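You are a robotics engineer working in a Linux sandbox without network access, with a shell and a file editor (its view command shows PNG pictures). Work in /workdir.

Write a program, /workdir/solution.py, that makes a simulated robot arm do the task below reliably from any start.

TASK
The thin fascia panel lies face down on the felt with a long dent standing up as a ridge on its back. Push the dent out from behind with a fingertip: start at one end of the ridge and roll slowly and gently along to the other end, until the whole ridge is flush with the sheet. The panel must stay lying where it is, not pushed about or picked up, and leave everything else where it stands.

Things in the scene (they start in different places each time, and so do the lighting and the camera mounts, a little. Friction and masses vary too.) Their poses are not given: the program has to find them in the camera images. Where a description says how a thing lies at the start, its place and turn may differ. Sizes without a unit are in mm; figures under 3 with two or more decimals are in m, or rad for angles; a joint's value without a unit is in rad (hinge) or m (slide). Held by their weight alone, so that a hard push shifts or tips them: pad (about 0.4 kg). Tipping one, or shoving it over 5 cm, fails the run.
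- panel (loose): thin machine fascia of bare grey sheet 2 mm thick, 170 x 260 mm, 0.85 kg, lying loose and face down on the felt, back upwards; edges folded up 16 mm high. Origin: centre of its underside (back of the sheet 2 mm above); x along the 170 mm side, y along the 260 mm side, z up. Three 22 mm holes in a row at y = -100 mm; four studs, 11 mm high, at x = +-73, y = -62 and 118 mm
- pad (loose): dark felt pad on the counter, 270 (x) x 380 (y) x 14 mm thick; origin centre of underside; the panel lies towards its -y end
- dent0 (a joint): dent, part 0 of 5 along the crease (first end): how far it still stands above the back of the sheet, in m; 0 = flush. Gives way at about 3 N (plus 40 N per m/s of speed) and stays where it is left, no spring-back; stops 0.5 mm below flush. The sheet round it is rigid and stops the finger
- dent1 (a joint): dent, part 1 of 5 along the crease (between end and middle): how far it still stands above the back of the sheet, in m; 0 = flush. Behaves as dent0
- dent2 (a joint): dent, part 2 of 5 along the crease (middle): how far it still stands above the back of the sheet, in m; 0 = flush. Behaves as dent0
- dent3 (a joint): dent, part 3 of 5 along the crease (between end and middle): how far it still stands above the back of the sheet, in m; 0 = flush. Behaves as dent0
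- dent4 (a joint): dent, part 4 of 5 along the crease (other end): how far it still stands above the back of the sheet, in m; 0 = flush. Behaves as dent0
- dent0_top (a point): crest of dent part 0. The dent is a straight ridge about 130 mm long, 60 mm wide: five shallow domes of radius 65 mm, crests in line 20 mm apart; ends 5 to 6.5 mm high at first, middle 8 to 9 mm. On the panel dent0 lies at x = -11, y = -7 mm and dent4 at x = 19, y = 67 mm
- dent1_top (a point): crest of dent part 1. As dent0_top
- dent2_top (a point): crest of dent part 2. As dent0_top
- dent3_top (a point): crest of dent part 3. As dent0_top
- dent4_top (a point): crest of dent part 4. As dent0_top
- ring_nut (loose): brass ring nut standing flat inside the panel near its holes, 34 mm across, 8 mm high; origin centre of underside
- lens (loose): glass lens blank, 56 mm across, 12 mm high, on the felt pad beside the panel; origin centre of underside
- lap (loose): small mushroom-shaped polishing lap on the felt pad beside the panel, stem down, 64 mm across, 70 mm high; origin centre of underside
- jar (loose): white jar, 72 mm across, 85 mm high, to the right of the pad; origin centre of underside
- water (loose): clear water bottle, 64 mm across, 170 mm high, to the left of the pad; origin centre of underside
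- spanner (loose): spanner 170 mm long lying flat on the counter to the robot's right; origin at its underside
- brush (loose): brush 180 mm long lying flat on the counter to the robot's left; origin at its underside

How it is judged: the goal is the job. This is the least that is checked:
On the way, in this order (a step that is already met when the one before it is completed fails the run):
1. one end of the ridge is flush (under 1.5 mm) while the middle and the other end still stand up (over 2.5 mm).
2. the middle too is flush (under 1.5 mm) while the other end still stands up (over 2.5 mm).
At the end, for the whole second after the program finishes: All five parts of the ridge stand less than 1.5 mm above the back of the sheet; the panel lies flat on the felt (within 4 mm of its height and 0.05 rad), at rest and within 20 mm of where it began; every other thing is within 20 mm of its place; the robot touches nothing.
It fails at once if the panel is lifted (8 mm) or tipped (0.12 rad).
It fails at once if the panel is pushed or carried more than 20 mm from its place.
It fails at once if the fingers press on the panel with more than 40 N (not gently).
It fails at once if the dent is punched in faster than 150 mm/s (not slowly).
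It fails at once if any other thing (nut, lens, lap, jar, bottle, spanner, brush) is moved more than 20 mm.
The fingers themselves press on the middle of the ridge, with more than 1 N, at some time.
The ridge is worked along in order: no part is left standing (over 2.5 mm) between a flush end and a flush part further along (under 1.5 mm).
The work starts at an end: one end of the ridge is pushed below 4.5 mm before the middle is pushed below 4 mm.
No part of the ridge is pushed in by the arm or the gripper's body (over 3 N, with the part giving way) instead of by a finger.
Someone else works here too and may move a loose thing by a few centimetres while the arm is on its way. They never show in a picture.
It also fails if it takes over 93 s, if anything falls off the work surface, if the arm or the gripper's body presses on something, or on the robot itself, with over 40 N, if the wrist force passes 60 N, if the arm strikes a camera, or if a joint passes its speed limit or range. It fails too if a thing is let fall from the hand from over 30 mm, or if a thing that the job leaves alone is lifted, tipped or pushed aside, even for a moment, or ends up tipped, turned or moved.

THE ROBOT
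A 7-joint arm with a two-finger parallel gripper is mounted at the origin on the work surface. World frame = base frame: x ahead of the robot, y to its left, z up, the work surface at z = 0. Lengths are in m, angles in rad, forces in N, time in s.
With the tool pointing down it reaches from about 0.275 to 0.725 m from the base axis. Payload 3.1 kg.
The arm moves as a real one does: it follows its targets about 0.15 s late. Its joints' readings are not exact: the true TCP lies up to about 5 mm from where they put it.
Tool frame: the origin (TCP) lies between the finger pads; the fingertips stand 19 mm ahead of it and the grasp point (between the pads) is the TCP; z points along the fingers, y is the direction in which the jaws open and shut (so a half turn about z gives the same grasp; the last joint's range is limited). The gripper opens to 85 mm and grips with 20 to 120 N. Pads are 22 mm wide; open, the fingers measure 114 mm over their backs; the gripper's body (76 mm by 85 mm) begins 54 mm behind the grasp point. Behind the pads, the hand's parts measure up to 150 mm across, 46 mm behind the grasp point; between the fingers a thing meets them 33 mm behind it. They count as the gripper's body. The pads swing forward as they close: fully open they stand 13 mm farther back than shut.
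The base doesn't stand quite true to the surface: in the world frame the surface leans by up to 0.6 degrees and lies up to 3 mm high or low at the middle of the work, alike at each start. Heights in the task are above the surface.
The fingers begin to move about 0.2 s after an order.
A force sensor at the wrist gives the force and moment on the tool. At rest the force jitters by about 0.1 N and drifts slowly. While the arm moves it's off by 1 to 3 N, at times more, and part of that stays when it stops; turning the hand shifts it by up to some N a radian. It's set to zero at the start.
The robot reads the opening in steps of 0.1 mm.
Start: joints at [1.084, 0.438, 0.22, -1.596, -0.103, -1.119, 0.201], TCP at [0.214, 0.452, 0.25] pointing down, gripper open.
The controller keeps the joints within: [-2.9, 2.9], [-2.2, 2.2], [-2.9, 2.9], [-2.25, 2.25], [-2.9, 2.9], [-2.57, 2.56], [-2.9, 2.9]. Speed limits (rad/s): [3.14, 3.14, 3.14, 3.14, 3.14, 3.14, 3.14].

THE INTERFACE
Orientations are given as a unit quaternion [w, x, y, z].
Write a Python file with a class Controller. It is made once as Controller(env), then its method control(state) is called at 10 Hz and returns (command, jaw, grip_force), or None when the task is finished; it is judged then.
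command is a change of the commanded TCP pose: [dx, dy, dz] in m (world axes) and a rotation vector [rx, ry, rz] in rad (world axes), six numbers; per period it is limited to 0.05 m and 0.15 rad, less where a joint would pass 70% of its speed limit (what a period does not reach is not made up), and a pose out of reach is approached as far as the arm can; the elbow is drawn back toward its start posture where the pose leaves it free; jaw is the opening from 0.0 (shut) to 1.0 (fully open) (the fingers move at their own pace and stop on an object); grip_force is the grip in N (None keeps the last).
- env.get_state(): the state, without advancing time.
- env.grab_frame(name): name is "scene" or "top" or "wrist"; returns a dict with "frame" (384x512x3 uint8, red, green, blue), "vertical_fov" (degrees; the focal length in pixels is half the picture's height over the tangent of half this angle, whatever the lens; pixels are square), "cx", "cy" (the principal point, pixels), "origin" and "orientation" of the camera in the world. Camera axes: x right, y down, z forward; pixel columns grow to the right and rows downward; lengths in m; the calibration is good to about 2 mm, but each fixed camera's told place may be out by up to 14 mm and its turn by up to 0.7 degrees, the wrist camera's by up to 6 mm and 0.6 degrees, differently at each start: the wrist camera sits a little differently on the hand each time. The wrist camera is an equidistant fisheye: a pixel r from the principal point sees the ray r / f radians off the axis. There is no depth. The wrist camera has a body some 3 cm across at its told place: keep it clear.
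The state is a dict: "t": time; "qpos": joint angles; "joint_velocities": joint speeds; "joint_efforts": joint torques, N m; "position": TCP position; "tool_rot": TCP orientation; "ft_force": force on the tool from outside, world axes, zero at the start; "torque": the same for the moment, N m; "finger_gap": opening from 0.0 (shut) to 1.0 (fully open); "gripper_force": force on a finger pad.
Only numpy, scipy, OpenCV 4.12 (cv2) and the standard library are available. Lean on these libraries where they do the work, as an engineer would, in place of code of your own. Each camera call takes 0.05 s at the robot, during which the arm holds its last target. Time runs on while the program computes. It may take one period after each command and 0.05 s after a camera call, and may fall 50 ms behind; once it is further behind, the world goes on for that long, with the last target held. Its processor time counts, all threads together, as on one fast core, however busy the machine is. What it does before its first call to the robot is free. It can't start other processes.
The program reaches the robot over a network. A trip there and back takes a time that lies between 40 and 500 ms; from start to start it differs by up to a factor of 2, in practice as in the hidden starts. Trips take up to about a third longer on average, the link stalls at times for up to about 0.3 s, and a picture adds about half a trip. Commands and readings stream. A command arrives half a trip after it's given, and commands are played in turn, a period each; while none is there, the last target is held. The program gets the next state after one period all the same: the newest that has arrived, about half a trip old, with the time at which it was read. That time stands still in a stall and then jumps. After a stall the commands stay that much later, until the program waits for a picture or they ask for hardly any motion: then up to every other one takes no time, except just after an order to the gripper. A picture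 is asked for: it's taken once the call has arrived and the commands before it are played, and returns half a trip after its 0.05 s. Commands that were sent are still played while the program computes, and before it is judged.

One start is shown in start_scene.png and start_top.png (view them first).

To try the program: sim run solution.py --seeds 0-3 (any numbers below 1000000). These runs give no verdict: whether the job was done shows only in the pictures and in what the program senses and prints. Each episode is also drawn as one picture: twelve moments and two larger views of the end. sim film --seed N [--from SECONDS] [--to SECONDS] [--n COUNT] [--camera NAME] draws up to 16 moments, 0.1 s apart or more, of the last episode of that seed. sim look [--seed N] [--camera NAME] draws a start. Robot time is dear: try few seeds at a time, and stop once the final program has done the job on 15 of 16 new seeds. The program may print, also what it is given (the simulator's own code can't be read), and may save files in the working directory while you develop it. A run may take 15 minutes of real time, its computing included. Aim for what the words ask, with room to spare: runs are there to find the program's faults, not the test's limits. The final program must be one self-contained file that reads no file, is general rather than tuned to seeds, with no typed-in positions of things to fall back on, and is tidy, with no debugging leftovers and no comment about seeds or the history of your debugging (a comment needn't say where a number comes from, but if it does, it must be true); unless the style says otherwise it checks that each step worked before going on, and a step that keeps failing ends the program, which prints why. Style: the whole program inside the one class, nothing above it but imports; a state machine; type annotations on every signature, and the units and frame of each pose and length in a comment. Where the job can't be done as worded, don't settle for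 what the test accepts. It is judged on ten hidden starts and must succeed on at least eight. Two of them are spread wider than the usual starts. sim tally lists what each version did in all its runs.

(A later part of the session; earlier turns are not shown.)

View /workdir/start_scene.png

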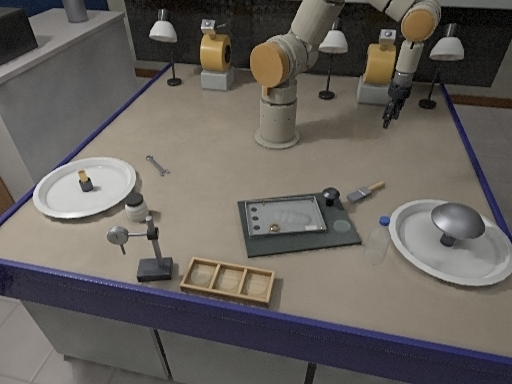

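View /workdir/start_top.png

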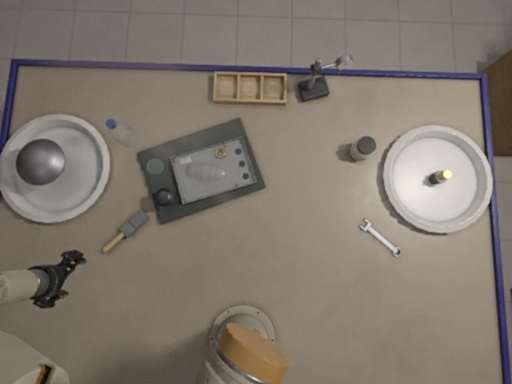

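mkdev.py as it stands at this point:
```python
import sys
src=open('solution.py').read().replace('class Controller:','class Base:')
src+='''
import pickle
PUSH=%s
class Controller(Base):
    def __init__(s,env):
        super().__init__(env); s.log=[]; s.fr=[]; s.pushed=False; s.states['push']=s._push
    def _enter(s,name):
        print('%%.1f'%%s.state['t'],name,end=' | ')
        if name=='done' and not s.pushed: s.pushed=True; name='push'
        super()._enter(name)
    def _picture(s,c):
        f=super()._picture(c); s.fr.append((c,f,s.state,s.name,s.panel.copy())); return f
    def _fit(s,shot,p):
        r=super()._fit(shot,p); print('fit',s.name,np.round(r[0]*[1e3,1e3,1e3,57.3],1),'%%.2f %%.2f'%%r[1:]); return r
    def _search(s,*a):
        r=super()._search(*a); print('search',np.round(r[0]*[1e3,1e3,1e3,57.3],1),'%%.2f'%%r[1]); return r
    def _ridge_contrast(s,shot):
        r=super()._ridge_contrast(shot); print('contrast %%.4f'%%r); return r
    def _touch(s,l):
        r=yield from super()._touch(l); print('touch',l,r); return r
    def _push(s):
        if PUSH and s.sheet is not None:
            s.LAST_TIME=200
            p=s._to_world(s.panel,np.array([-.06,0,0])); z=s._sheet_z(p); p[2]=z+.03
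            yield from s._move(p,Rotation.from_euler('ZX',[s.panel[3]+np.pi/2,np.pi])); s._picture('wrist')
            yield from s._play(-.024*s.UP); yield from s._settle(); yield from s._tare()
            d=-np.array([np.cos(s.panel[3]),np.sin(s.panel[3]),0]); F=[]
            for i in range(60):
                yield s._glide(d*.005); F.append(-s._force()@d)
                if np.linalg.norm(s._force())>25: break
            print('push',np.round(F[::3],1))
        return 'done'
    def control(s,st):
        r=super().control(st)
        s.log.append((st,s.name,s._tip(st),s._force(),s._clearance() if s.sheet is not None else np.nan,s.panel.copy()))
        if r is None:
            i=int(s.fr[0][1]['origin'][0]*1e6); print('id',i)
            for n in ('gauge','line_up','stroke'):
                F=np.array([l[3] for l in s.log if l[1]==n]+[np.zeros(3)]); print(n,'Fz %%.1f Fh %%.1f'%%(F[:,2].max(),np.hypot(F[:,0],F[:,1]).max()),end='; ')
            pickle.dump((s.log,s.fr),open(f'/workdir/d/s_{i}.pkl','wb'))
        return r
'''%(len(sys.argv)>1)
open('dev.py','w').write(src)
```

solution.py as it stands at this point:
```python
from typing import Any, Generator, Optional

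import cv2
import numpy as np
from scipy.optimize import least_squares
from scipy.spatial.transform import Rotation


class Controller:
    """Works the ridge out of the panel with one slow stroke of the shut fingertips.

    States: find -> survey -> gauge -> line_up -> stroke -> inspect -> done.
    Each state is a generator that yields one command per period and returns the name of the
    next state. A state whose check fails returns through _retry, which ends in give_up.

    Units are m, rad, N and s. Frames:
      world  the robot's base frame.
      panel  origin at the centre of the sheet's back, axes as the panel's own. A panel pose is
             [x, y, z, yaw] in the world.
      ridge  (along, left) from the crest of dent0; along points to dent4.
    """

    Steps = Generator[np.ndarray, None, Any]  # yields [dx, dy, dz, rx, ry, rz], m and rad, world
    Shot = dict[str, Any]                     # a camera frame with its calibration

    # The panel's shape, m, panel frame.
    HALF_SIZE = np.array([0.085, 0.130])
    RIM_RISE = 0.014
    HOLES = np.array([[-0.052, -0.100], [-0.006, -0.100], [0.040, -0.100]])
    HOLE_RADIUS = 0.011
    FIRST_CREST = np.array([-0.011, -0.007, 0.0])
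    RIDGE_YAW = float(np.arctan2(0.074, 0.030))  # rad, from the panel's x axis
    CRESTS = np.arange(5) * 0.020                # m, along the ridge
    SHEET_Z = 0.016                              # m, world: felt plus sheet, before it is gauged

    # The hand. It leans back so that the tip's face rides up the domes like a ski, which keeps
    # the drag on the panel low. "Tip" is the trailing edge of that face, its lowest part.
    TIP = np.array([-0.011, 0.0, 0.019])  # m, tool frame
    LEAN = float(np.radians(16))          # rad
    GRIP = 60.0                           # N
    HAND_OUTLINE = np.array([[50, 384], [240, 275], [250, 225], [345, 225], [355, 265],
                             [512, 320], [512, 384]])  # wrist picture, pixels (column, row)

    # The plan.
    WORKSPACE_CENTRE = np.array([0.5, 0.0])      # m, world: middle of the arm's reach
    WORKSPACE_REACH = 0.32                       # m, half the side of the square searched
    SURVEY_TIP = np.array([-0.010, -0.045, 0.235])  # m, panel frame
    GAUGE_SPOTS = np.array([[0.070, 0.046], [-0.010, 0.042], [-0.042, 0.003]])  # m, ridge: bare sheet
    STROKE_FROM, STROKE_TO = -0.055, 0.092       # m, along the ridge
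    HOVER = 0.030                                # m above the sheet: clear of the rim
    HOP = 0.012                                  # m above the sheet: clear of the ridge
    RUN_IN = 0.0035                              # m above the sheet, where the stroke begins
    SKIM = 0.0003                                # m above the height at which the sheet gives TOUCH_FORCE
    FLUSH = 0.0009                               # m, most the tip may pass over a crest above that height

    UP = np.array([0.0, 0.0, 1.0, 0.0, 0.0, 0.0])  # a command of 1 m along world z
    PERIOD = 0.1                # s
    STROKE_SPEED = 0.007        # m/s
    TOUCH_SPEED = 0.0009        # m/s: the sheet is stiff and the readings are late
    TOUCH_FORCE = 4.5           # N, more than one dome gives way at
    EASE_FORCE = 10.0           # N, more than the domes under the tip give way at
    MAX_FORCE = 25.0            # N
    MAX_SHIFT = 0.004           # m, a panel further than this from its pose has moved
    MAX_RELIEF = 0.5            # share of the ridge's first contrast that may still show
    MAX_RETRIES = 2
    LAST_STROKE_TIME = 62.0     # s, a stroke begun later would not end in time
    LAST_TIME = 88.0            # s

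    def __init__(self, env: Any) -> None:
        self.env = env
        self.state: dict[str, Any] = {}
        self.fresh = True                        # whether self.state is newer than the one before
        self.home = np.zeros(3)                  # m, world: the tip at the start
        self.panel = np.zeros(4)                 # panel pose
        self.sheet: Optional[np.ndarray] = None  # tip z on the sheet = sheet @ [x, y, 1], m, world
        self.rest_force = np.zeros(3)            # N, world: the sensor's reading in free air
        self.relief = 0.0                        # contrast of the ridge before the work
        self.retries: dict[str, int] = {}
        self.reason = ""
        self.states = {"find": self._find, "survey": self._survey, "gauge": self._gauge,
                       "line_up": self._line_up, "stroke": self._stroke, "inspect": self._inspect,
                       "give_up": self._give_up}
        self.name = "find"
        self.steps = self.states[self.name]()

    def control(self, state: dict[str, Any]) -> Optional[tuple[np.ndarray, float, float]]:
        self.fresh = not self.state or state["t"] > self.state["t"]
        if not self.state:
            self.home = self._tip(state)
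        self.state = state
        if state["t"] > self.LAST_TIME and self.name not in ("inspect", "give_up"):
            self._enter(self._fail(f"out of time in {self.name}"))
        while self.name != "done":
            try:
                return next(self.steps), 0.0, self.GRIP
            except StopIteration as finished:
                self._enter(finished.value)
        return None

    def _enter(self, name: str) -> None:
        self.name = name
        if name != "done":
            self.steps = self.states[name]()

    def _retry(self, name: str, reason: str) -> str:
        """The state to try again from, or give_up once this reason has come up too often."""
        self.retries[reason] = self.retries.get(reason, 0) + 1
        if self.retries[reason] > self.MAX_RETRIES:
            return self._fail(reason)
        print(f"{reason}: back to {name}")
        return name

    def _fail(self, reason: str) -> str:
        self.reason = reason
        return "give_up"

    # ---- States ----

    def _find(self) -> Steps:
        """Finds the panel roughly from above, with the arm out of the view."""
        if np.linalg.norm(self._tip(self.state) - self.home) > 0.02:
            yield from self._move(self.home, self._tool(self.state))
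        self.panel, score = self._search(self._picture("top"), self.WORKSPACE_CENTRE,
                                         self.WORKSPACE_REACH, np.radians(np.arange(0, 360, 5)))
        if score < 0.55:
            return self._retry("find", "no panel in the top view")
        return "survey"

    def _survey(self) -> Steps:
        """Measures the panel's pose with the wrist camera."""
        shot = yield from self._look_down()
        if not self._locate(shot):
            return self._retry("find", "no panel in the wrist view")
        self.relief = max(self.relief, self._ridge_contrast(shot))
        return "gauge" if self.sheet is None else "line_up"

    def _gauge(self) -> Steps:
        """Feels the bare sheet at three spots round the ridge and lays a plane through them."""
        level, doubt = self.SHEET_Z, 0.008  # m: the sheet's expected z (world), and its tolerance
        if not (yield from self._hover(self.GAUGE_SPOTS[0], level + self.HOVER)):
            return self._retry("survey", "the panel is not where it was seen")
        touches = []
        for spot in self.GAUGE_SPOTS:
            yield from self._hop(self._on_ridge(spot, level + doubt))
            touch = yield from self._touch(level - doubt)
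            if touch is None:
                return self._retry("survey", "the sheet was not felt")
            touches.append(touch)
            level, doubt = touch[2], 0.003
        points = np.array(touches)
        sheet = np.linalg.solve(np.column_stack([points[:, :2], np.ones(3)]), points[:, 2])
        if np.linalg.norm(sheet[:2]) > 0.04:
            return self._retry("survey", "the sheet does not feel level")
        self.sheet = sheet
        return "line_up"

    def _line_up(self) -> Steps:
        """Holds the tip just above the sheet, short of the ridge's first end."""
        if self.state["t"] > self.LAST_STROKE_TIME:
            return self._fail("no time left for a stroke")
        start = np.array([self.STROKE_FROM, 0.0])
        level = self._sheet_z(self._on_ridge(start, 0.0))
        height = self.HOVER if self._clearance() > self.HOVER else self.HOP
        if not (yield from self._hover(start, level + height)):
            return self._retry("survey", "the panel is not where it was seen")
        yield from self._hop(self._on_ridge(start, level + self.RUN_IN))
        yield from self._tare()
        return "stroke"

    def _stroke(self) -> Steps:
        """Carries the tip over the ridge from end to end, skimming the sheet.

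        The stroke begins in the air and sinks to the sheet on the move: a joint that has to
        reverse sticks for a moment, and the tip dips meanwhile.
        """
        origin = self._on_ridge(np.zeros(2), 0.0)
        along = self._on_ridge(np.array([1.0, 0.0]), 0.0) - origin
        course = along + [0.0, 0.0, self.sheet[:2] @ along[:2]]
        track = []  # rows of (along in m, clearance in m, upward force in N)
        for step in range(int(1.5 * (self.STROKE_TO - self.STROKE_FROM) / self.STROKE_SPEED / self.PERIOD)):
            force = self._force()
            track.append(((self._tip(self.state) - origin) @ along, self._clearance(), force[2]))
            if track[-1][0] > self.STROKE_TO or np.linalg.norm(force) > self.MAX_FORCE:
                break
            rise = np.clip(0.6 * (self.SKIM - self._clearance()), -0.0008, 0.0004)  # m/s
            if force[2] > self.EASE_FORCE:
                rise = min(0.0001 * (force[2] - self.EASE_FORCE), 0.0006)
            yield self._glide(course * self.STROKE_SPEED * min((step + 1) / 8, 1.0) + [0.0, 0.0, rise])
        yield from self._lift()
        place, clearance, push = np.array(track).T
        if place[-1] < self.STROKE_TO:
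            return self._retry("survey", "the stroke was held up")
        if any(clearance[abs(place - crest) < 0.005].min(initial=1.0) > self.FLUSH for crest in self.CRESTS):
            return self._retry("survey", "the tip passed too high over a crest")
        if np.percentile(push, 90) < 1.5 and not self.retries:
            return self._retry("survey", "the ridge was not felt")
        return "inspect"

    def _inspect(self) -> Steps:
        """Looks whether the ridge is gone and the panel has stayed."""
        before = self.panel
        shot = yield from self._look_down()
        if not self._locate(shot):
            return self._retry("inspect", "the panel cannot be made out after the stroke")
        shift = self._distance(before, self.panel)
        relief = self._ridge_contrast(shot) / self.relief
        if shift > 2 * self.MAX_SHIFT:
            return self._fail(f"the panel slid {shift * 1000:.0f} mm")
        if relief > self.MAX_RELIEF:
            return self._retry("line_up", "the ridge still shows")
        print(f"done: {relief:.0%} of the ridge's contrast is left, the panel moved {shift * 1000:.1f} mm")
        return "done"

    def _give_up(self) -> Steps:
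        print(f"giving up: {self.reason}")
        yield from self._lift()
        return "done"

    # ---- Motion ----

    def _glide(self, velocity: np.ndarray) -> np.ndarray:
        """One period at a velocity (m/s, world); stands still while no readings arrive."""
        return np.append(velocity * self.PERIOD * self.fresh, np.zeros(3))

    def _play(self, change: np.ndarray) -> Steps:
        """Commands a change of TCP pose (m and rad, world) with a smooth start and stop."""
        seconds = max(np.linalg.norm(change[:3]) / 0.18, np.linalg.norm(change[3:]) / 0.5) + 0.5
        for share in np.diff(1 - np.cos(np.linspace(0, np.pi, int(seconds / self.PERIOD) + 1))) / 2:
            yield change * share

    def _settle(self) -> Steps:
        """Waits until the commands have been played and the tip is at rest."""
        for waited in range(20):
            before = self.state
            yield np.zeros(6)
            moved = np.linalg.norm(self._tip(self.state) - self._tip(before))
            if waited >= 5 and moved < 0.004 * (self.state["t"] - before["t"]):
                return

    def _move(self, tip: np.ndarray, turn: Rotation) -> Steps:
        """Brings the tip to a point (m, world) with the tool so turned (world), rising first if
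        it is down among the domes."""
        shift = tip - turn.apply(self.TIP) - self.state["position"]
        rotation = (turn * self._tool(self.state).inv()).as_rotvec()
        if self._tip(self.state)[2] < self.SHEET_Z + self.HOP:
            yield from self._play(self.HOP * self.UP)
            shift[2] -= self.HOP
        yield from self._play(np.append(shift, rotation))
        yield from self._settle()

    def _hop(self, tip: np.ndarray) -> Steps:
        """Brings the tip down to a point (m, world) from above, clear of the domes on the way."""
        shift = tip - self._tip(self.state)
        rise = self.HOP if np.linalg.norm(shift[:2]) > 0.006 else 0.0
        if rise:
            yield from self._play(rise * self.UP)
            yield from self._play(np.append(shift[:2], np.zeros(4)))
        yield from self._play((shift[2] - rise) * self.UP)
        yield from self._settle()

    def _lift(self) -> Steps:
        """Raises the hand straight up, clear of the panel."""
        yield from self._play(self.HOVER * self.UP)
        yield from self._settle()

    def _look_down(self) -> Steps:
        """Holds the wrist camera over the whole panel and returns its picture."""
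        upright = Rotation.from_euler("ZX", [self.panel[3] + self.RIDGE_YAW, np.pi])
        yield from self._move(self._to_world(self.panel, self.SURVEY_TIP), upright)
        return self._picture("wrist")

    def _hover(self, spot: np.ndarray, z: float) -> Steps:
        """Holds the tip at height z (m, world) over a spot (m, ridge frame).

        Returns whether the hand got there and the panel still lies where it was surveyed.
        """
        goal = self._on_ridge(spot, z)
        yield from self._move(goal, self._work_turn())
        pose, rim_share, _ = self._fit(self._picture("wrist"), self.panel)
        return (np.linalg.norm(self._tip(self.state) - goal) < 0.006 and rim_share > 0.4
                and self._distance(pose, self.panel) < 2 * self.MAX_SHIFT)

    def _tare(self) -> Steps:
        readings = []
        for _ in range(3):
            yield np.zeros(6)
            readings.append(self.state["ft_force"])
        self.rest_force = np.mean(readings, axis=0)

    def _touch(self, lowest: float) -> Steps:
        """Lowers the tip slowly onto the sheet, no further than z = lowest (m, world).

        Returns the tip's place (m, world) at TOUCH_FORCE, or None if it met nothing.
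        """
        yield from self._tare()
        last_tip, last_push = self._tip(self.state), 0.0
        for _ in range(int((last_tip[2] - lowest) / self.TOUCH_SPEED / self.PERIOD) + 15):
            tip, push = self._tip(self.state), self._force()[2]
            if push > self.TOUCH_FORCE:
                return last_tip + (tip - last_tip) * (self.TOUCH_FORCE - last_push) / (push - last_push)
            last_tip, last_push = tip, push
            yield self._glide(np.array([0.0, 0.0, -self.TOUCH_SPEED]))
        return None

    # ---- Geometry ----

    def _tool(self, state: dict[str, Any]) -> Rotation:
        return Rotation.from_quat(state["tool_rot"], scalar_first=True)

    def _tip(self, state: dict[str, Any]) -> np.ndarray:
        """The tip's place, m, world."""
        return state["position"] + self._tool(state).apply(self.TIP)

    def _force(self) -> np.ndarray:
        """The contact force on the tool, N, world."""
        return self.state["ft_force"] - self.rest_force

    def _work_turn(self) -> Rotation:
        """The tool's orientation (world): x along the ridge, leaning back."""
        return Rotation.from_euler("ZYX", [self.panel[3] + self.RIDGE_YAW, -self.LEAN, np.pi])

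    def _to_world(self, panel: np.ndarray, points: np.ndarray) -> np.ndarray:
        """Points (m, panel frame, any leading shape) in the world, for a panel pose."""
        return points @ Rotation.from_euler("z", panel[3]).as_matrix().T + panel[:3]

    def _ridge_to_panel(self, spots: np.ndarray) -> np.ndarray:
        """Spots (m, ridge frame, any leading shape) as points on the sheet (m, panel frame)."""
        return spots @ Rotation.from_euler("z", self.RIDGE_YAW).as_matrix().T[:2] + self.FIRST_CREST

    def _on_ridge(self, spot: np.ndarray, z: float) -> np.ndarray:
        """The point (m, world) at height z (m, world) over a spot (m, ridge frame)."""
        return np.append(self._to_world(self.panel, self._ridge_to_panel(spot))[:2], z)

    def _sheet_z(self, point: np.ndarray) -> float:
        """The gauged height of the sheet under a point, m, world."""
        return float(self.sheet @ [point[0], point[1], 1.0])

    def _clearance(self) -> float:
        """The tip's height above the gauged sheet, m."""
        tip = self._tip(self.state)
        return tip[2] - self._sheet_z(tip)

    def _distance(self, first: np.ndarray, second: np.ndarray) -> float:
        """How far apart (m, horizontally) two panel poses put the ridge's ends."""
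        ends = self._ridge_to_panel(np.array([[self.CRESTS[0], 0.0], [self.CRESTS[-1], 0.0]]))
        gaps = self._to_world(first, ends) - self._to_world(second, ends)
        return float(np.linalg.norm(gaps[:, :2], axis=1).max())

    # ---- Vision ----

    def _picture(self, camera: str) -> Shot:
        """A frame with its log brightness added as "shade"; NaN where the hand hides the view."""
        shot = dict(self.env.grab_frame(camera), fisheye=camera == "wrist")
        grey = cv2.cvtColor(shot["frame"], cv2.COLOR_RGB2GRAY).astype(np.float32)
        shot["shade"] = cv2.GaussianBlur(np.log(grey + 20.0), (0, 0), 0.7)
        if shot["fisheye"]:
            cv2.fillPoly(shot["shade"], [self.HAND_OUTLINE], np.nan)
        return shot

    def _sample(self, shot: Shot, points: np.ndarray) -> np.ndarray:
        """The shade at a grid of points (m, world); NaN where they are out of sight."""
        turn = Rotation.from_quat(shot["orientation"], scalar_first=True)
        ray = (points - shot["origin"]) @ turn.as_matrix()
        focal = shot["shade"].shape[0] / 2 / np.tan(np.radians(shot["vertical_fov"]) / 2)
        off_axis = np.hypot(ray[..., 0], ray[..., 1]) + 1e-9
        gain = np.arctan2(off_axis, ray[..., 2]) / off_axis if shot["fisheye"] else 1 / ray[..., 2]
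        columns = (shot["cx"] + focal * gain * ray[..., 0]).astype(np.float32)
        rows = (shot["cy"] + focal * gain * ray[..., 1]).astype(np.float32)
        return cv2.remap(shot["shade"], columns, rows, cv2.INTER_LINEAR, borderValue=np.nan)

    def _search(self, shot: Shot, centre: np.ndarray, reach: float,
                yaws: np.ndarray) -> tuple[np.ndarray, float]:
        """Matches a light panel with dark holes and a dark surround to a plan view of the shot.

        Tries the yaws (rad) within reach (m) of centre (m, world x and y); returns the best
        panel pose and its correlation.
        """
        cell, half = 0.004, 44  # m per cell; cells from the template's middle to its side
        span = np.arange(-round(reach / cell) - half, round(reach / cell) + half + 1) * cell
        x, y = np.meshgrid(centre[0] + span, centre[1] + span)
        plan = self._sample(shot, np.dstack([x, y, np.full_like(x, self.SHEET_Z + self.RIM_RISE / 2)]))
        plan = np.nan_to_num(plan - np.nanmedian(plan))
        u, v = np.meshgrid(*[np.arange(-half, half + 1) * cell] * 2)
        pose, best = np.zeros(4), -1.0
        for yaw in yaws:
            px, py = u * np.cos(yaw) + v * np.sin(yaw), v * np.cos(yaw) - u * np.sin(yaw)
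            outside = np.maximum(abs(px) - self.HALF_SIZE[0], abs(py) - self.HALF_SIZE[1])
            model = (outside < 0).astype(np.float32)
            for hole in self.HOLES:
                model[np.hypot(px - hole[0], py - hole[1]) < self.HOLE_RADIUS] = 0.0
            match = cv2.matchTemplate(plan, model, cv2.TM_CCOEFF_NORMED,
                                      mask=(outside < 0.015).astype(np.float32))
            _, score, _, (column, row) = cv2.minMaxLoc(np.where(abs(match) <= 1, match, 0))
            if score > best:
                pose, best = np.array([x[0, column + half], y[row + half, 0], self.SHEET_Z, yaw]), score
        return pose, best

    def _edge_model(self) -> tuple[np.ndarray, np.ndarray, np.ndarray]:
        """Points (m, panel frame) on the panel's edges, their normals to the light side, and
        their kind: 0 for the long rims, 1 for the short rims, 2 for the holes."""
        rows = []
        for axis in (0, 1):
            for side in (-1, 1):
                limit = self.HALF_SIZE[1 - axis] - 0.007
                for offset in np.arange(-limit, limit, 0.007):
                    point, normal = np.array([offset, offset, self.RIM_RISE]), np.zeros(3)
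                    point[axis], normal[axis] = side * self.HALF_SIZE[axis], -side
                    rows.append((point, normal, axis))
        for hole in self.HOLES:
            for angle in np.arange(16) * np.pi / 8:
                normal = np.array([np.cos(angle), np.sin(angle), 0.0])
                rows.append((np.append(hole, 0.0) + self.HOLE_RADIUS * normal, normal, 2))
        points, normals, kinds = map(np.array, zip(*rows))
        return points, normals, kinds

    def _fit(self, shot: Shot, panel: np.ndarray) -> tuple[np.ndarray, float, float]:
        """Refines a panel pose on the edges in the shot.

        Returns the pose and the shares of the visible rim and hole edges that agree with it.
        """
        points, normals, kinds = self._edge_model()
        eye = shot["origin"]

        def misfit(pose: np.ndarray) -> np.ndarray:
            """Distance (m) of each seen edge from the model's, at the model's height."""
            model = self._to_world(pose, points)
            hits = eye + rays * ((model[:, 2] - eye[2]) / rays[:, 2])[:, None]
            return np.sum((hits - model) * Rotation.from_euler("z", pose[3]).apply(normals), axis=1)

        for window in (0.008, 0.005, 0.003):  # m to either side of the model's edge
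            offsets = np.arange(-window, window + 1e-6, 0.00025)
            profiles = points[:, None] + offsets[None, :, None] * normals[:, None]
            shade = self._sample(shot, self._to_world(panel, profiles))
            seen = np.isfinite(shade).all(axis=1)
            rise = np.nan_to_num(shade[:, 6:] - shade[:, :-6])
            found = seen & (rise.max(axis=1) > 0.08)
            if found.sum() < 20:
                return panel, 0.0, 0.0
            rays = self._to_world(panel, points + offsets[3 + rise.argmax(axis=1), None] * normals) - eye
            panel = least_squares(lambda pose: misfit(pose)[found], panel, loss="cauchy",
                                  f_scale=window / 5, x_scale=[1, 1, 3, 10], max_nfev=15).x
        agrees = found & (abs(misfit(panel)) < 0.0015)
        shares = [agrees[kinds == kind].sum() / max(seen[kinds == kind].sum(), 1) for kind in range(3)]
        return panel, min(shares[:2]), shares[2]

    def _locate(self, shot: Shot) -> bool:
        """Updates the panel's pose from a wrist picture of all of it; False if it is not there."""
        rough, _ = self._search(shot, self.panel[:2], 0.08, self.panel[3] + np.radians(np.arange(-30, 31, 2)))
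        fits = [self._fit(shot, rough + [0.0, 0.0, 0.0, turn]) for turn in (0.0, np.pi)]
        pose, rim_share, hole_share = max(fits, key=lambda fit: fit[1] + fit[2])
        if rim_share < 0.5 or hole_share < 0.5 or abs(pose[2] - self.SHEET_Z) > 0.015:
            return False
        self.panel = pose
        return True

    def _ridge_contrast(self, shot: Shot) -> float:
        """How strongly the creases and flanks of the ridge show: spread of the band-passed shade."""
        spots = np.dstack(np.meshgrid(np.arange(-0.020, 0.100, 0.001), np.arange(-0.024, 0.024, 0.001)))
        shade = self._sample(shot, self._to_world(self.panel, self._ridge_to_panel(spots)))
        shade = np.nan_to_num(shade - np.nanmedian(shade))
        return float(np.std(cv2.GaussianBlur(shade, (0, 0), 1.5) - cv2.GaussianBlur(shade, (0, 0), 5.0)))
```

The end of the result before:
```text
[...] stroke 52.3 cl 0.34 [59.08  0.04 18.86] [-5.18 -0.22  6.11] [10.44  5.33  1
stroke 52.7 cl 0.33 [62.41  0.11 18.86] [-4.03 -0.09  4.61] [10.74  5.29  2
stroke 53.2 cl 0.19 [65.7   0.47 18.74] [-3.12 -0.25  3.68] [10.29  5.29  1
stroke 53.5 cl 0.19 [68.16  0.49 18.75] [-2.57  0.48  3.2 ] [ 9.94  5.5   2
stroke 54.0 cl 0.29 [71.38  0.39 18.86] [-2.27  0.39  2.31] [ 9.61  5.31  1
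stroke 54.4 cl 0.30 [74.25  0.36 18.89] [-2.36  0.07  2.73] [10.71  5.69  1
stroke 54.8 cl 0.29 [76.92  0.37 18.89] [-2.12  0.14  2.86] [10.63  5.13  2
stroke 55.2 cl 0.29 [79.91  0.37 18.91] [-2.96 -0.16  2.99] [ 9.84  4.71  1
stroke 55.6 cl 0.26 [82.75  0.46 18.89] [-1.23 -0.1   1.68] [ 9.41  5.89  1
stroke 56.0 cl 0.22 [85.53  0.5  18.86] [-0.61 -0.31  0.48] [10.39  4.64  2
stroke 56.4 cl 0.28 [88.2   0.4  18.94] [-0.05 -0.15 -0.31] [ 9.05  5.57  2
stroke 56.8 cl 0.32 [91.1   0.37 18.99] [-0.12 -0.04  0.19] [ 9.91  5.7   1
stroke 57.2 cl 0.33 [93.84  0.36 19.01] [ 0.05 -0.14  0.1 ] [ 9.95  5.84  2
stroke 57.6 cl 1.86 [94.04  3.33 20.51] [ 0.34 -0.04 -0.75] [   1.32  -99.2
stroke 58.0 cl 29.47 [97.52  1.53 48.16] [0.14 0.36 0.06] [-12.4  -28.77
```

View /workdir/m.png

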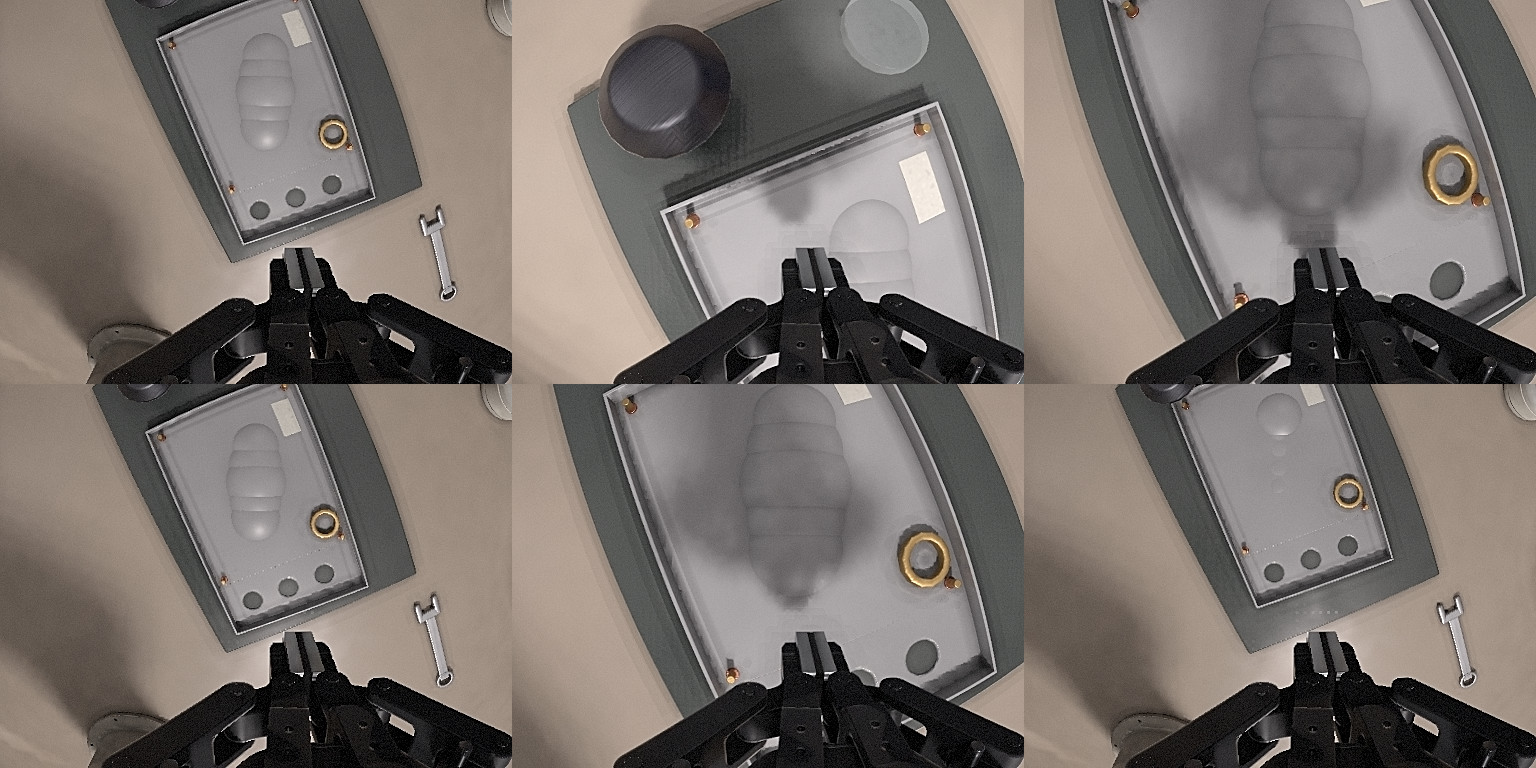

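```bash
cd /workdir; cp solution.py slide_version.py; cat > ed.py <<'E'
s=open('solution.py').read()
def rep(a,b):
    global s
    assert s.count(a)==1,a
    s=s.replace(a,b)
def between(a,b,new):
    global s
    i=s.index(a); j=s.index(b,i); s=s[:i]+new+s[j:]
between('    """Works the ridge','    Each state is','''    """Works the ridge out of the panel by rolling the shut fingertips along it, dome by dome.

    The flat tip is much shorter than the ridge, and sliding it under load would drag the panel
    over the felt. So it walks: it rolls from heel to toe over one dome until the sheet stops it,
    rocks back, steps on by one dome and rolls again.

    States: find -> survey -> gauge -> line_up -> roll (five times) -> inspect -> done.
''')
between('    # The hand. It leans','    GRIP =','''    # The hand. Its x axis points along the ridge; "tip" is the toe, the front edge of the
    # fingertips' end face. A positive lean tilts the hand back, which raises the toe over the heel.
    TIP = np.array([0.011, 0.0, 0.019])   # m, tool frame
''')
between('    # The plan.','    def __init__','''    # The plan.
    WORKSPACE_CENTRE = np.array([0.5, 0.0])         # m, world: middle of the arm's reach
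    WORKSPACE_REACH = 0.32                          # m, half the side of the square searched
    SURVEY_TIP = np.array([0.0, -0.020, 0.245])     # m, panel frame
    GAUGE_SPOT = np.array([-0.040, 0.004])          # m, ridge frame: bare sheet short of the ridge
    TOE_PAST_CREST = 0.005                          # m along the ridge
    HOVER = 0.032                                   # m above the sheet: clear of the rim
    ROLL_HEIGHT = 0.011                             # m above the sheet: the toe as a roll begins
    ROLL_LEANS = np.radians([14.0, -1.0])           # rad, as a roll begins and as it ends
    GAUGE_DOUBT = 0.008                             # m, how far the sheet may be from SHEET_Z
    ROLL_DOUBT = 0.0015                             # m, how far it may be from where last felt

    PERIOD = 0.1            # s
    ROLL_TIME = 2.2         # s, down to ROLL_DOUBT above the sheet
    GAUGE_SPEED = 0.0009    # m/s: the sheet is stiff and the readings are late
    CREEP_SPEED = 0.0006    # m/s, the end of a roll
    GAUGE_FORCE = 4.5       # N, more than one dome gives way at
    SHEET_FORCE = 12.0      # N, more than three domes give way at
    MAX_SHIFT = 0.008       # m, a panel further than this from its pose has moved
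    MAX_RELIEF = 0.6        # share of the ridge's first contrast that may still show
    MAX_RETRIES = 2
    LAST_TIME = 88.0        # s, leaves time to withdraw

''')
between('        self.home = np','        self.relief = 0.0','''        self.home = np.zeros(3)                  # m, world: the tip at the start
        self.aim = np.zeros(3)                   # m, world: the tip as commanded
        self.aim_turn = Rotation.identity()      # world: the tool's orientation as commanded
        self.panel = np.zeros(4)                 # panel pose
        self.level = self.SHEET_Z                # m, world: the tip's z on the sheet, as last felt
        self.dome = 0                            # the next dome to roll
        self.rest_force = 0.0                    # N, world z: the sensor's reading in free air
''')
rep('''"line_up": self._line_up, "stroke": self._stroke,''','''"line_up": self._line_up, "roll": self._roll,''')
rep('''        if not self.state:
            self.home = self._tip(state)
        self.state = state
        if state["t"] > self.LAST_TIME and self.name not in ("inspect", "give_up"):''','''        self.state = state
        if state["t"] > self.LAST_TIME and self.name != "give_up":''')
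rep('''        self.home = np.zeros(3)                  # m, world: the tip at the start
''','''        self.home: Optional[np.ndarray] = None   # m, world: the tip at the start
''')
between('''        if np.linalg.norm(self._tip(self.state) - self.home)''','        self.panel, score','''        if self.home is None:
            self.home = self._tip()
            self._sync()
        else:
            yield from self._travel(self.home, self.aim_turn)
''')
between('''        self.panel, score''','''        if score <''','''        self.panel, score = self._search(self._picture("top"), self.WORKSPACE_CENTRE, self.WORKSPACE_REACH,
                                         np.radians(np.arange(0, 360, 5)), holes_only=False)
''')
between('        return "gauge" if','    # ---- Geometry','''        return "gauge"

    def _gauge(self) -> Steps:
        """Feels the height of the bare sheet just short of the ridge."""
        yield from self._travel(self._on_ridge(self.GAUGE_SPOT, self.SHEET_Z + self.HOVER),
                                self._leaning(self.ROLL_LEANS[0]))
        if not self._panel_in_place():
            return self._retry("survey", "the panel is not where it was seen")
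        yield from self._travel(self._on_ridge(self.GAUGE_SPOT, self.SHEET_Z + self.GAUGE_DOUBT),
                                self._leaning(self.ROLL_LEANS[1]))
        if np.linalg.norm(self._tip() - self._on_ridge(self.GAUGE_SPOT, self.aim[2])) > 0.006:
            return self._retry("survey", "the hand does not reach the panel")
        yield from self._tare()
        while self._push() < self.GAUGE_FORCE:
            if self.aim[2] < self.SHEET_Z - self.GAUGE_DOUBT:
                return self._retry("survey", "the sheet was not felt")
            drop = self.GAUGE_SPEED * self.PERIOD * self.fresh
            yield self._command(self.aim - [0.0, 0.0, drop], self.aim_turn)
        self.level = self._tip()[2]
        return "line_up"

    def _line_up(self) -> Steps:
        """Holds the tip over the dome to begin with and looks at the panel a last time."""
        height = self.level + self.ROLL_HEIGHT + 0.005  # m, world: heel and toe clear the domes
        yield from self._play(np.append(self.aim[:2], height), self._leaning(self.ROLL_LEANS[0]))
        yield from self._play(np.append(self._roll_pose(0.0)[0][:2], height), self.aim_turn)
        yield from self._settle()
        if not self._panel_in_place():
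            return self._retry("survey", "the panel is not where it was seen")
        return "roll"

    def _roll(self) -> Steps:
        """Rolls the tip over one dome until the rigid sheet stops it, then rocks back."""
        yield from self._play(*self._roll_pose(self.ROLL_HEIGHT))
        yield from self._settle()
        yield from self._tare()
        swing = self.ROLL_HEIGHT - self.ROLL_DOUBT
        heights = self.ROLL_HEIGHT - swing * self._ease(self.ROLL_TIME)  # m, toe above the sheet
        height, step = self.ROLL_HEIGHT, 0
        while self._push() < self.SHEET_FORCE and height > -1.5 * self.ROLL_DOUBT:
            if self.fresh:
                height = min(heights[min(step, len(heights) - 1)], height - self.CREEP_SPEED * self.PERIOD)
                step += 1
            yield self._command(*self._roll_pose(height))
        stop, stopped = self._tip()[2], self._push() >= self.SHEET_FORCE
        yield from self._play(*self._roll_pose(self.ROLL_HEIGHT))
        if not stopped or abs(stop - self.level) > self.ROLL_DOUBT:
            return self._retry("roll", f"the tip did not come to rest on the sheet at dome {self.dome}")
        self.level = stop
        self.dome += 1
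        return "roll" if self.dome < len(self.CRESTS) else "inspect"

    def _inspect(self) -> Steps:
        """Looks whether the ridge is gone and the panel has stayed."""
        before = self.panel
        shot = yield from self._look_down()
        if not self._locate(shot):
            return self._retry("inspect", "the panel cannot be made out after the work")
        shift = self._distance(before, self.panel)
        relief = self._ridge_contrast(shot) / self.relief
        if shift > self.MAX_SHIFT:
            return self._fail(f"the panel slid {shift * 1000:.0f} mm")
        if relief > self.MAX_RELIEF:
            return self._fail("the ridge still shows")
        print(f"done: {relief:.0%} of the ridge's contrast is left, the panel moved {shift * 1000:.1f} mm")
        return "done"

    def _give_up(self) -> Steps:
        print(f"giving up: {self.reason}")
        yield from self._rise()
        yield from self._settle()
        return "done"

    # ---- Motion and touch ----

    def _sync(self) -> None:
        """Takes the resting arm's pose as the commanded one."""
        self.aim, self.aim_turn = self._tip(), self._tool()

    def _command(self, tip: np.ndarray, turn: Rotation) -> np.ndarray:
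        """The command that aims the tip at a point (m, world) with the tool so turned (world)."""
        shift = tip - turn.apply(self.TIP) - (self.aim - self.aim_turn.apply(self.TIP))
        rotation = (turn * self.aim_turn.inv()).as_rotvec()
        self.aim, self.aim_turn = tip, turn
        return np.append(shift, rotation)

    def _ease(self, seconds: float) -> np.ndarray:
        """The share of a move done after each period, with a smooth start and stop."""
        return (1 - np.cos(np.linspace(0, np.pi, round(seconds / self.PERIOD) + 1)[1:])) / 2

    def _play(self, tip: np.ndarray, turn: Rotation) -> Steps:
        """Aims the tip along a straight line to a point (m, world), turning the tool (world)."""
        start, start_turn = self.aim, self.aim_turn
        rotation = (turn * start_turn.inv()).as_rotvec()
        seconds = max(np.linalg.norm(tip - start) / 0.18, np.linalg.norm(rotation) / 0.45) + 0.6
        for share in self._ease(seconds):
            yield self._command(start + share * (tip - start), Rotation.from_rotvec(share * rotation) * start_turn)

    def _settle(self) -> Steps:
        """Waits until the commands have been played and the tip is at rest."""
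        for waited in range(20):
            tip, time = self._tip(), self.state["t"]
            yield np.zeros(6)
            if waited >= 5 and np.linalg.norm(self._tip() - tip) < 0.004 * (self.state["t"] - time):
                return

    def _travel(self, tip: np.ndarray, turn: Rotation) -> Steps:
        """Moves through free air to a tip point (m, world) and orientation (world), and rests."""
        yield from self._play(tip, turn)
        yield from self._settle()
        self._sync()

    def _rise(self) -> Steps:
        """Takes the tip straight up out of the panel, if it is in it."""
        if self.aim[2] < self.level + self.HOVER / 2 + 0.005:
            yield from self._play(np.append(self.aim[:2], self.level + self.HOVER), self.aim_turn)

    def _look_down(self) -> Steps:
        """Holds the wrist camera over the whole panel and returns its picture."""
        yield from self._rise()
        yield from self._travel(self._to_world(self.panel, self.SURVEY_TIP), self._leaning(0.0))
        return self._picture("wrist")

    def _tare(self) -> Steps:
        readings = []
        for _ in range(3):
            yield np.zeros(6)
            readings.append(self.state["ft_force"][2])
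        self.rest_force = float(np.mean(readings))

    def _push(self) -> float:
        """The force (N) with which the tip presses down."""
        return self.state["ft_force"][2] - self.rest_force

''')
between('    def _tool(','    def _to_world','''    def _tool(self) -> Rotation:
        """The tool's orientation as read, world."""
        return Rotation.from_quat(self.state["tool_rot"], scalar_first=True)

    def _tip(self) -> np.ndarray:
        """The tip's place as read, m, world."""
        return self.state["position"] + self._tool().apply(self.TIP)

    def _leaning(self, lean: float) -> Rotation:
        """The tool's orientation (world): pointing down, x along the ridge, at a lean (rad)."""
        return Rotation.from_euler("ZYX", [self.panel[3] + self.RIDGE_YAW, -lean, np.pi])

    def _roll_pose(self, height: float) -> tuple[np.ndarray, Rotation]:
        """The tip (m, world) and orientation (world) in the current roll, with the toe at a
        height (m) above the sheet."""
        spot = np.array([self.CRESTS[self.dome] + self.TOE_PAST_CREST, 0.0])
        first, last = self.ROLL_LEANS
        return (self._on_ridge(spot, self.level + height),
                self._leaning(last + (first - last) * height / self.ROLL_HEIGHT))

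''')
between('    def _sheet_z(','    def _distance','')
between('    def _search(','        cell, half','''    def _search(self, shot: Shot, centre: np.ndarray, reach: float, yaws: np.ndarray,
                holes_only: bool) -> tuple[np.ndarray, float]:
        """Matches the light panel with its dark holes and surround, or just the strip with the
        holes, to a plan view of the shot.

        Tries the yaws (rad) within reach (m) of centre (m, world x and y); returns the best
        panel pose and its correlation.
        """
''')
rep("np.full_like(x, self.SHEET_Z + self.RIM_RISE / 2)","np.full_like(x, self.SHEET_Z)")
between('            model = (outside < 0)','            _, score, _','''            from_hole = np.min([np.hypot(px - hx, py - hy) for hx, hy in self.HOLES], axis=0) - self.HOLE_RADIUS
            model = np.clip(np.minimum(-outside, from_hole) / cell + 0.5, 0, 1)
            mask = from_hole < 0.009 if holes_only else outside < 0.015
            match = cv2.matchTemplate(plan, model.astype(np.float32), cv2.TM_CCOEFF_NORMED,
                                      mask=mask.astype(np.float32))
''')
between('    def _edge_model','        rows = []','''    def _edge_model(self) -> tuple[np.ndarray, np.ndarray, np.ndarray]:
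        """Points (m, panel frame) on the panel's edges, their normals to the light side, and
        their kind: 0 for the long rims, 1 for the short rims, 2 for the holes."""
''')
rep('''Shot, panel: np.ndarray) -> tuple[np.ndarray, float, float]:''','''Shot, panel: np.ndarray) -> tuple[np.ndarray, np.ndarray, np.ndarray]:''')
rep('''        Returns the pose and the shares of the visible rim and hole edges that agree with it.''','''        Returns the pose and, per kind of edge, how many points agree with it and how many are
        in sight.''')
rep('return panel, 0.0, 0.0','return panel, np.zeros(3), np.ones(3)')
between('        shares = [agrees','    def _ridge_contrast','''        return panel, np.bincount(kinds, agrees), np.bincount(kinds, seen)

    def _locate(self, shot: Shot) -> bool:
        """Updates the panel's pose from a wrist picture of all of it; False if it is not there."""
        yaws = self.panel[3] + np.radians(np.arange(-30, 31, 2))
        by_holes, by_outline = (self._search(shot, self.panel[:2], 0.08, yaws, holes_only)[0]
                                for holes_only in (True, False))
        guesses = (by_holes, by_outline, by_outline + [0.0, 0.0, 0.0, np.pi])
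        pose, agreeing, seen = max((self._fit(shot, guess) for guess in guesses), key=lambda fit: fit[1].sum())
        if np.any(agreeing < np.maximum(0.4 * seen, 12)) or abs(pose[2] - self.SHEET_Z) > 0.015:
            return False
        self.panel = pose
        return True

    def _panel_in_place(self) -> bool:
        """Whether the edges in sight from close by, both lengthwise and crosswise, fit the pose."""
        pose, agreeing, seen = self._fit(self._picture("wrist"), self.panel)
        return bool(agreeing[0] > 0.4 * seen[0] and agreeing[1:].sum() > 0.4 * seen[1:].sum()
                    and self._distance(pose, self.panel) < self.MAX_SHIFT)

''')
open('solution.py','w').write(s)
E
python3 ed.py
cat > mkdev.py <<'E'
import sys
src=open('solution.py').read().replace('class Controller:','class Base:')
src+='''
import pickle
CLOSE=%s
class Controller(Base):
    def __init__(s,env):
        super().__init__(env); s.log=[]; s.fr=[]; s.pushed=False; s.states['close']=s._close
    def _enter(s,name):
        print('%%.1f'%%s.state['t'],name,'%%.2f'%%(s.level*1e3),end=' | ')
        if name=='done' and not s.pushed and CLOSE: s.pushed=True; name='close'
        super()._enter(name)
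    def _picture(s,c):
        f=super()._picture(c); s.fr.append((c,f,s.state,s.name,s.panel.copy())); return f
    def _fit(s,shot,p):
        r=super()._fit(shot,p)
        if r[1][2]>12 or s.name in('gauge','line_up'): print('fit',s.name,np.round(r[0]*[1e3,1e3,1e3,57.3],1),*r[1:])
        return r
    def _search(s,*a,**k):
        r=super()._search(*a,**k)
        if s.name=='find': print('search',np.round(r[0]*[1e3,1e3,1e3,57.3],1),'%%.2f'%%r[1])
        return r
    def _close(s):
        yield from s._travel(s._on_ridge(np.array([-.01,0]),s.level+.045),s._leaning(0)); s._picture('wrist')
        return 'done'
    def control(s,st):
        r=super().control(st)
        s.log.append((st,s.name,s._tip(),st['ft_force']-[0,0,s.rest_force],s._tip()[2]-s.level,s.panel.copy(),s.aim.copy()))
        if r is None:
            i=int(s.fr[0][1]['origin'][0]*1e6); print('id',i)
            for n in ('gauge','line_up','roll'):
                F=np.array([l[3] for l in s.log if l[1]==n]+[np.zeros(3)]); print(n,'Fz %%.1f Fh %%.1f'%%(F[:,2].max(),np.hypot(F[:,0],F[:,1]).max()),end='; ')
            pickle.dump((s.log,s.fr),open(f'/workdir/d/r_{i}.pkl','wb'))
        return r
'''%(len(sys.argv)>1)
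open('dev.py','w').write(src)
E
cat > off.py <<'E'
import pickle,glob,numpy as np,time
from solution import Controller
c=Controller(None); rng=np.random.default_rng(0)
for f in glob.glob('d/s_*'):
    log,fr=pickle.load(open(f,'rb'))
    for cam,sh,st,name,p in fr:
        if cam=='wrist' and name in('survey','inspect'):
            o=[]
            for k in range(3):
                c.panel=p+np.r_[rng.uniform(-.035,.035,2),0,rng.uniform(-.3,.3)]
                t=time.process_time();ok=c._locate(sh); o.append((ok,np.round(c.panel*[1e3,1e3,1e3,57.3],1).tolist()))
            print(f,name,o,round(time.process_time()-t,2))
E
python3 off.py; python3 mkdev.py close; sim run dev.py --seeds 11
```

```text
d/s_287993.pkl survey [(True, [558.9, 124.4, 23.3, 344.7]), (True, [558.8, 124.4, 23.2, 344.7]), (True, [558.9, 124.4, 23.2, 344.7])] 0.4
d/s_287993.pkl survey [(True, [558.8, 124.3, 23.1, 344.7]), (True, [558.8, 124.3, 23.1, 344.7]), (True, [558.8, 124.3, 23.1, 344.7])] 0.37
d/s_287993.pkl inspect [(True, [558.8, 124.2, 23.1, 344.7]), (True, [558.8, 124.2, 23.2, 344.7]), (True, [558.8, 124.2, 23.1, 344.7])] 0.42
d/s_309917.pkl survey [(True, [559.4, -102.5, 18.0, 338.1]), (True, [559.5, -102.5, 17.9, 338.0]), (True, [559.4, -102.5, 18.0, 338.0])] 0.39
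d/s_309917.pkl inspect [(True, [559.3, -102.9, 18.0, 338.0]), (True, [559.3, -102.9, 17.9, 338.0]), (True, [559.3, -102.9, 17.8, 338.0])] 0.41
d/s_275091.pkl survey [(True, [456.3, -115.7, 18.3, 304.1]), (True, [456.3, -115.7, 18.4, 304.1]), (True, [456.4, -115.7, 18.4, 304.1])] 0.29
d/s_275091.pkl survey [(True, [456.2, -115.6, 17.9, 304.1]), (True, [456.3, -115.6, 17.8, 304.1]), (True, [456.2, -115.6, 17.9, 304.1])] 0.28
d/s_275091.pkl inspect [(True, [492.2, -107.8, 18.5, 303.1]), (True, [492.2, -107.8, 18.4, 303.1]), (True, [492.2, -107.8, 18.5, 303.1])] 0.36
d/s_275091.pkl inspect [(True, [492.2, -107.7, 18.7, 303.1]), (True, [492.2, -107.7, 18.7, 303.1]), (True, [492.2, -107.8, 18.7, 303.1])] 0.33
d/s_275091.pkl inspect [(True, [492.1, -107.8, 18.6, 303.1]), (True, [492.2, -107.7, 18.7, 303.1]), (True, [492.2, -107.7, 18.6, 303.1])] 0.38
seed 11: ran (72.46 s, 0.72 s of it while the program computed)
  peaks (forces smoothed over 0.04 s; joint_speed as a share of its limit): {'wrist_N': 54.32, 'joint_speed': 0.26}
  printed:
    search [ 444. -108.   16.  305.] 0.92
    0.0 survey 16.00 | fit survey [ 456.4 -115.7   18.1  304.2] [70. 28. 44.] [70. 28. 48.]
    fit survey [ 456.4 -115.7   18.1  304.2] [70. 28. 44.] [70. 28. 48.]
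    5.8 gauge 16.00 | fit gauge [ 456.8 -114.4   16.3  304. ] [52.  3. 14.] [52.  3. 15.]
    19.4 line_up 17.56 | fit line_up [ 456.6 -114.3   15.8  304. ] [47.  8.  0.] [47.  8.  0.]
    22.1 roll 17.56 | 29.0 roll 18.16 | 37.8 roll 18.20 | 46.8 roll 18.39 | 55.3 roll 18.68 | 64.3 inspect 18.79 | fit inspect [ 456.2 -115.8   18.4  304.1] [71. 28. 36.] [71. 28. 44.]
    fit inspect [ 456.2 -115.8   18.4  304.1] [71. 28. 37.] [71. 28. 44.]
    done: 21% of the ridge's contrast is left, the panel moved 0.2 mm
    67.7 done 18.79 | 70.6 done 18.79 | id 275091
    gauge Fz 4.0 Fh 2.4; line_up Fz 56.2 Fh 12.0; roll Fz 45.2 Fh 13.2; 
seed 11 drawn, picture: /workdir/pics/film_12_11.png
1 run
```

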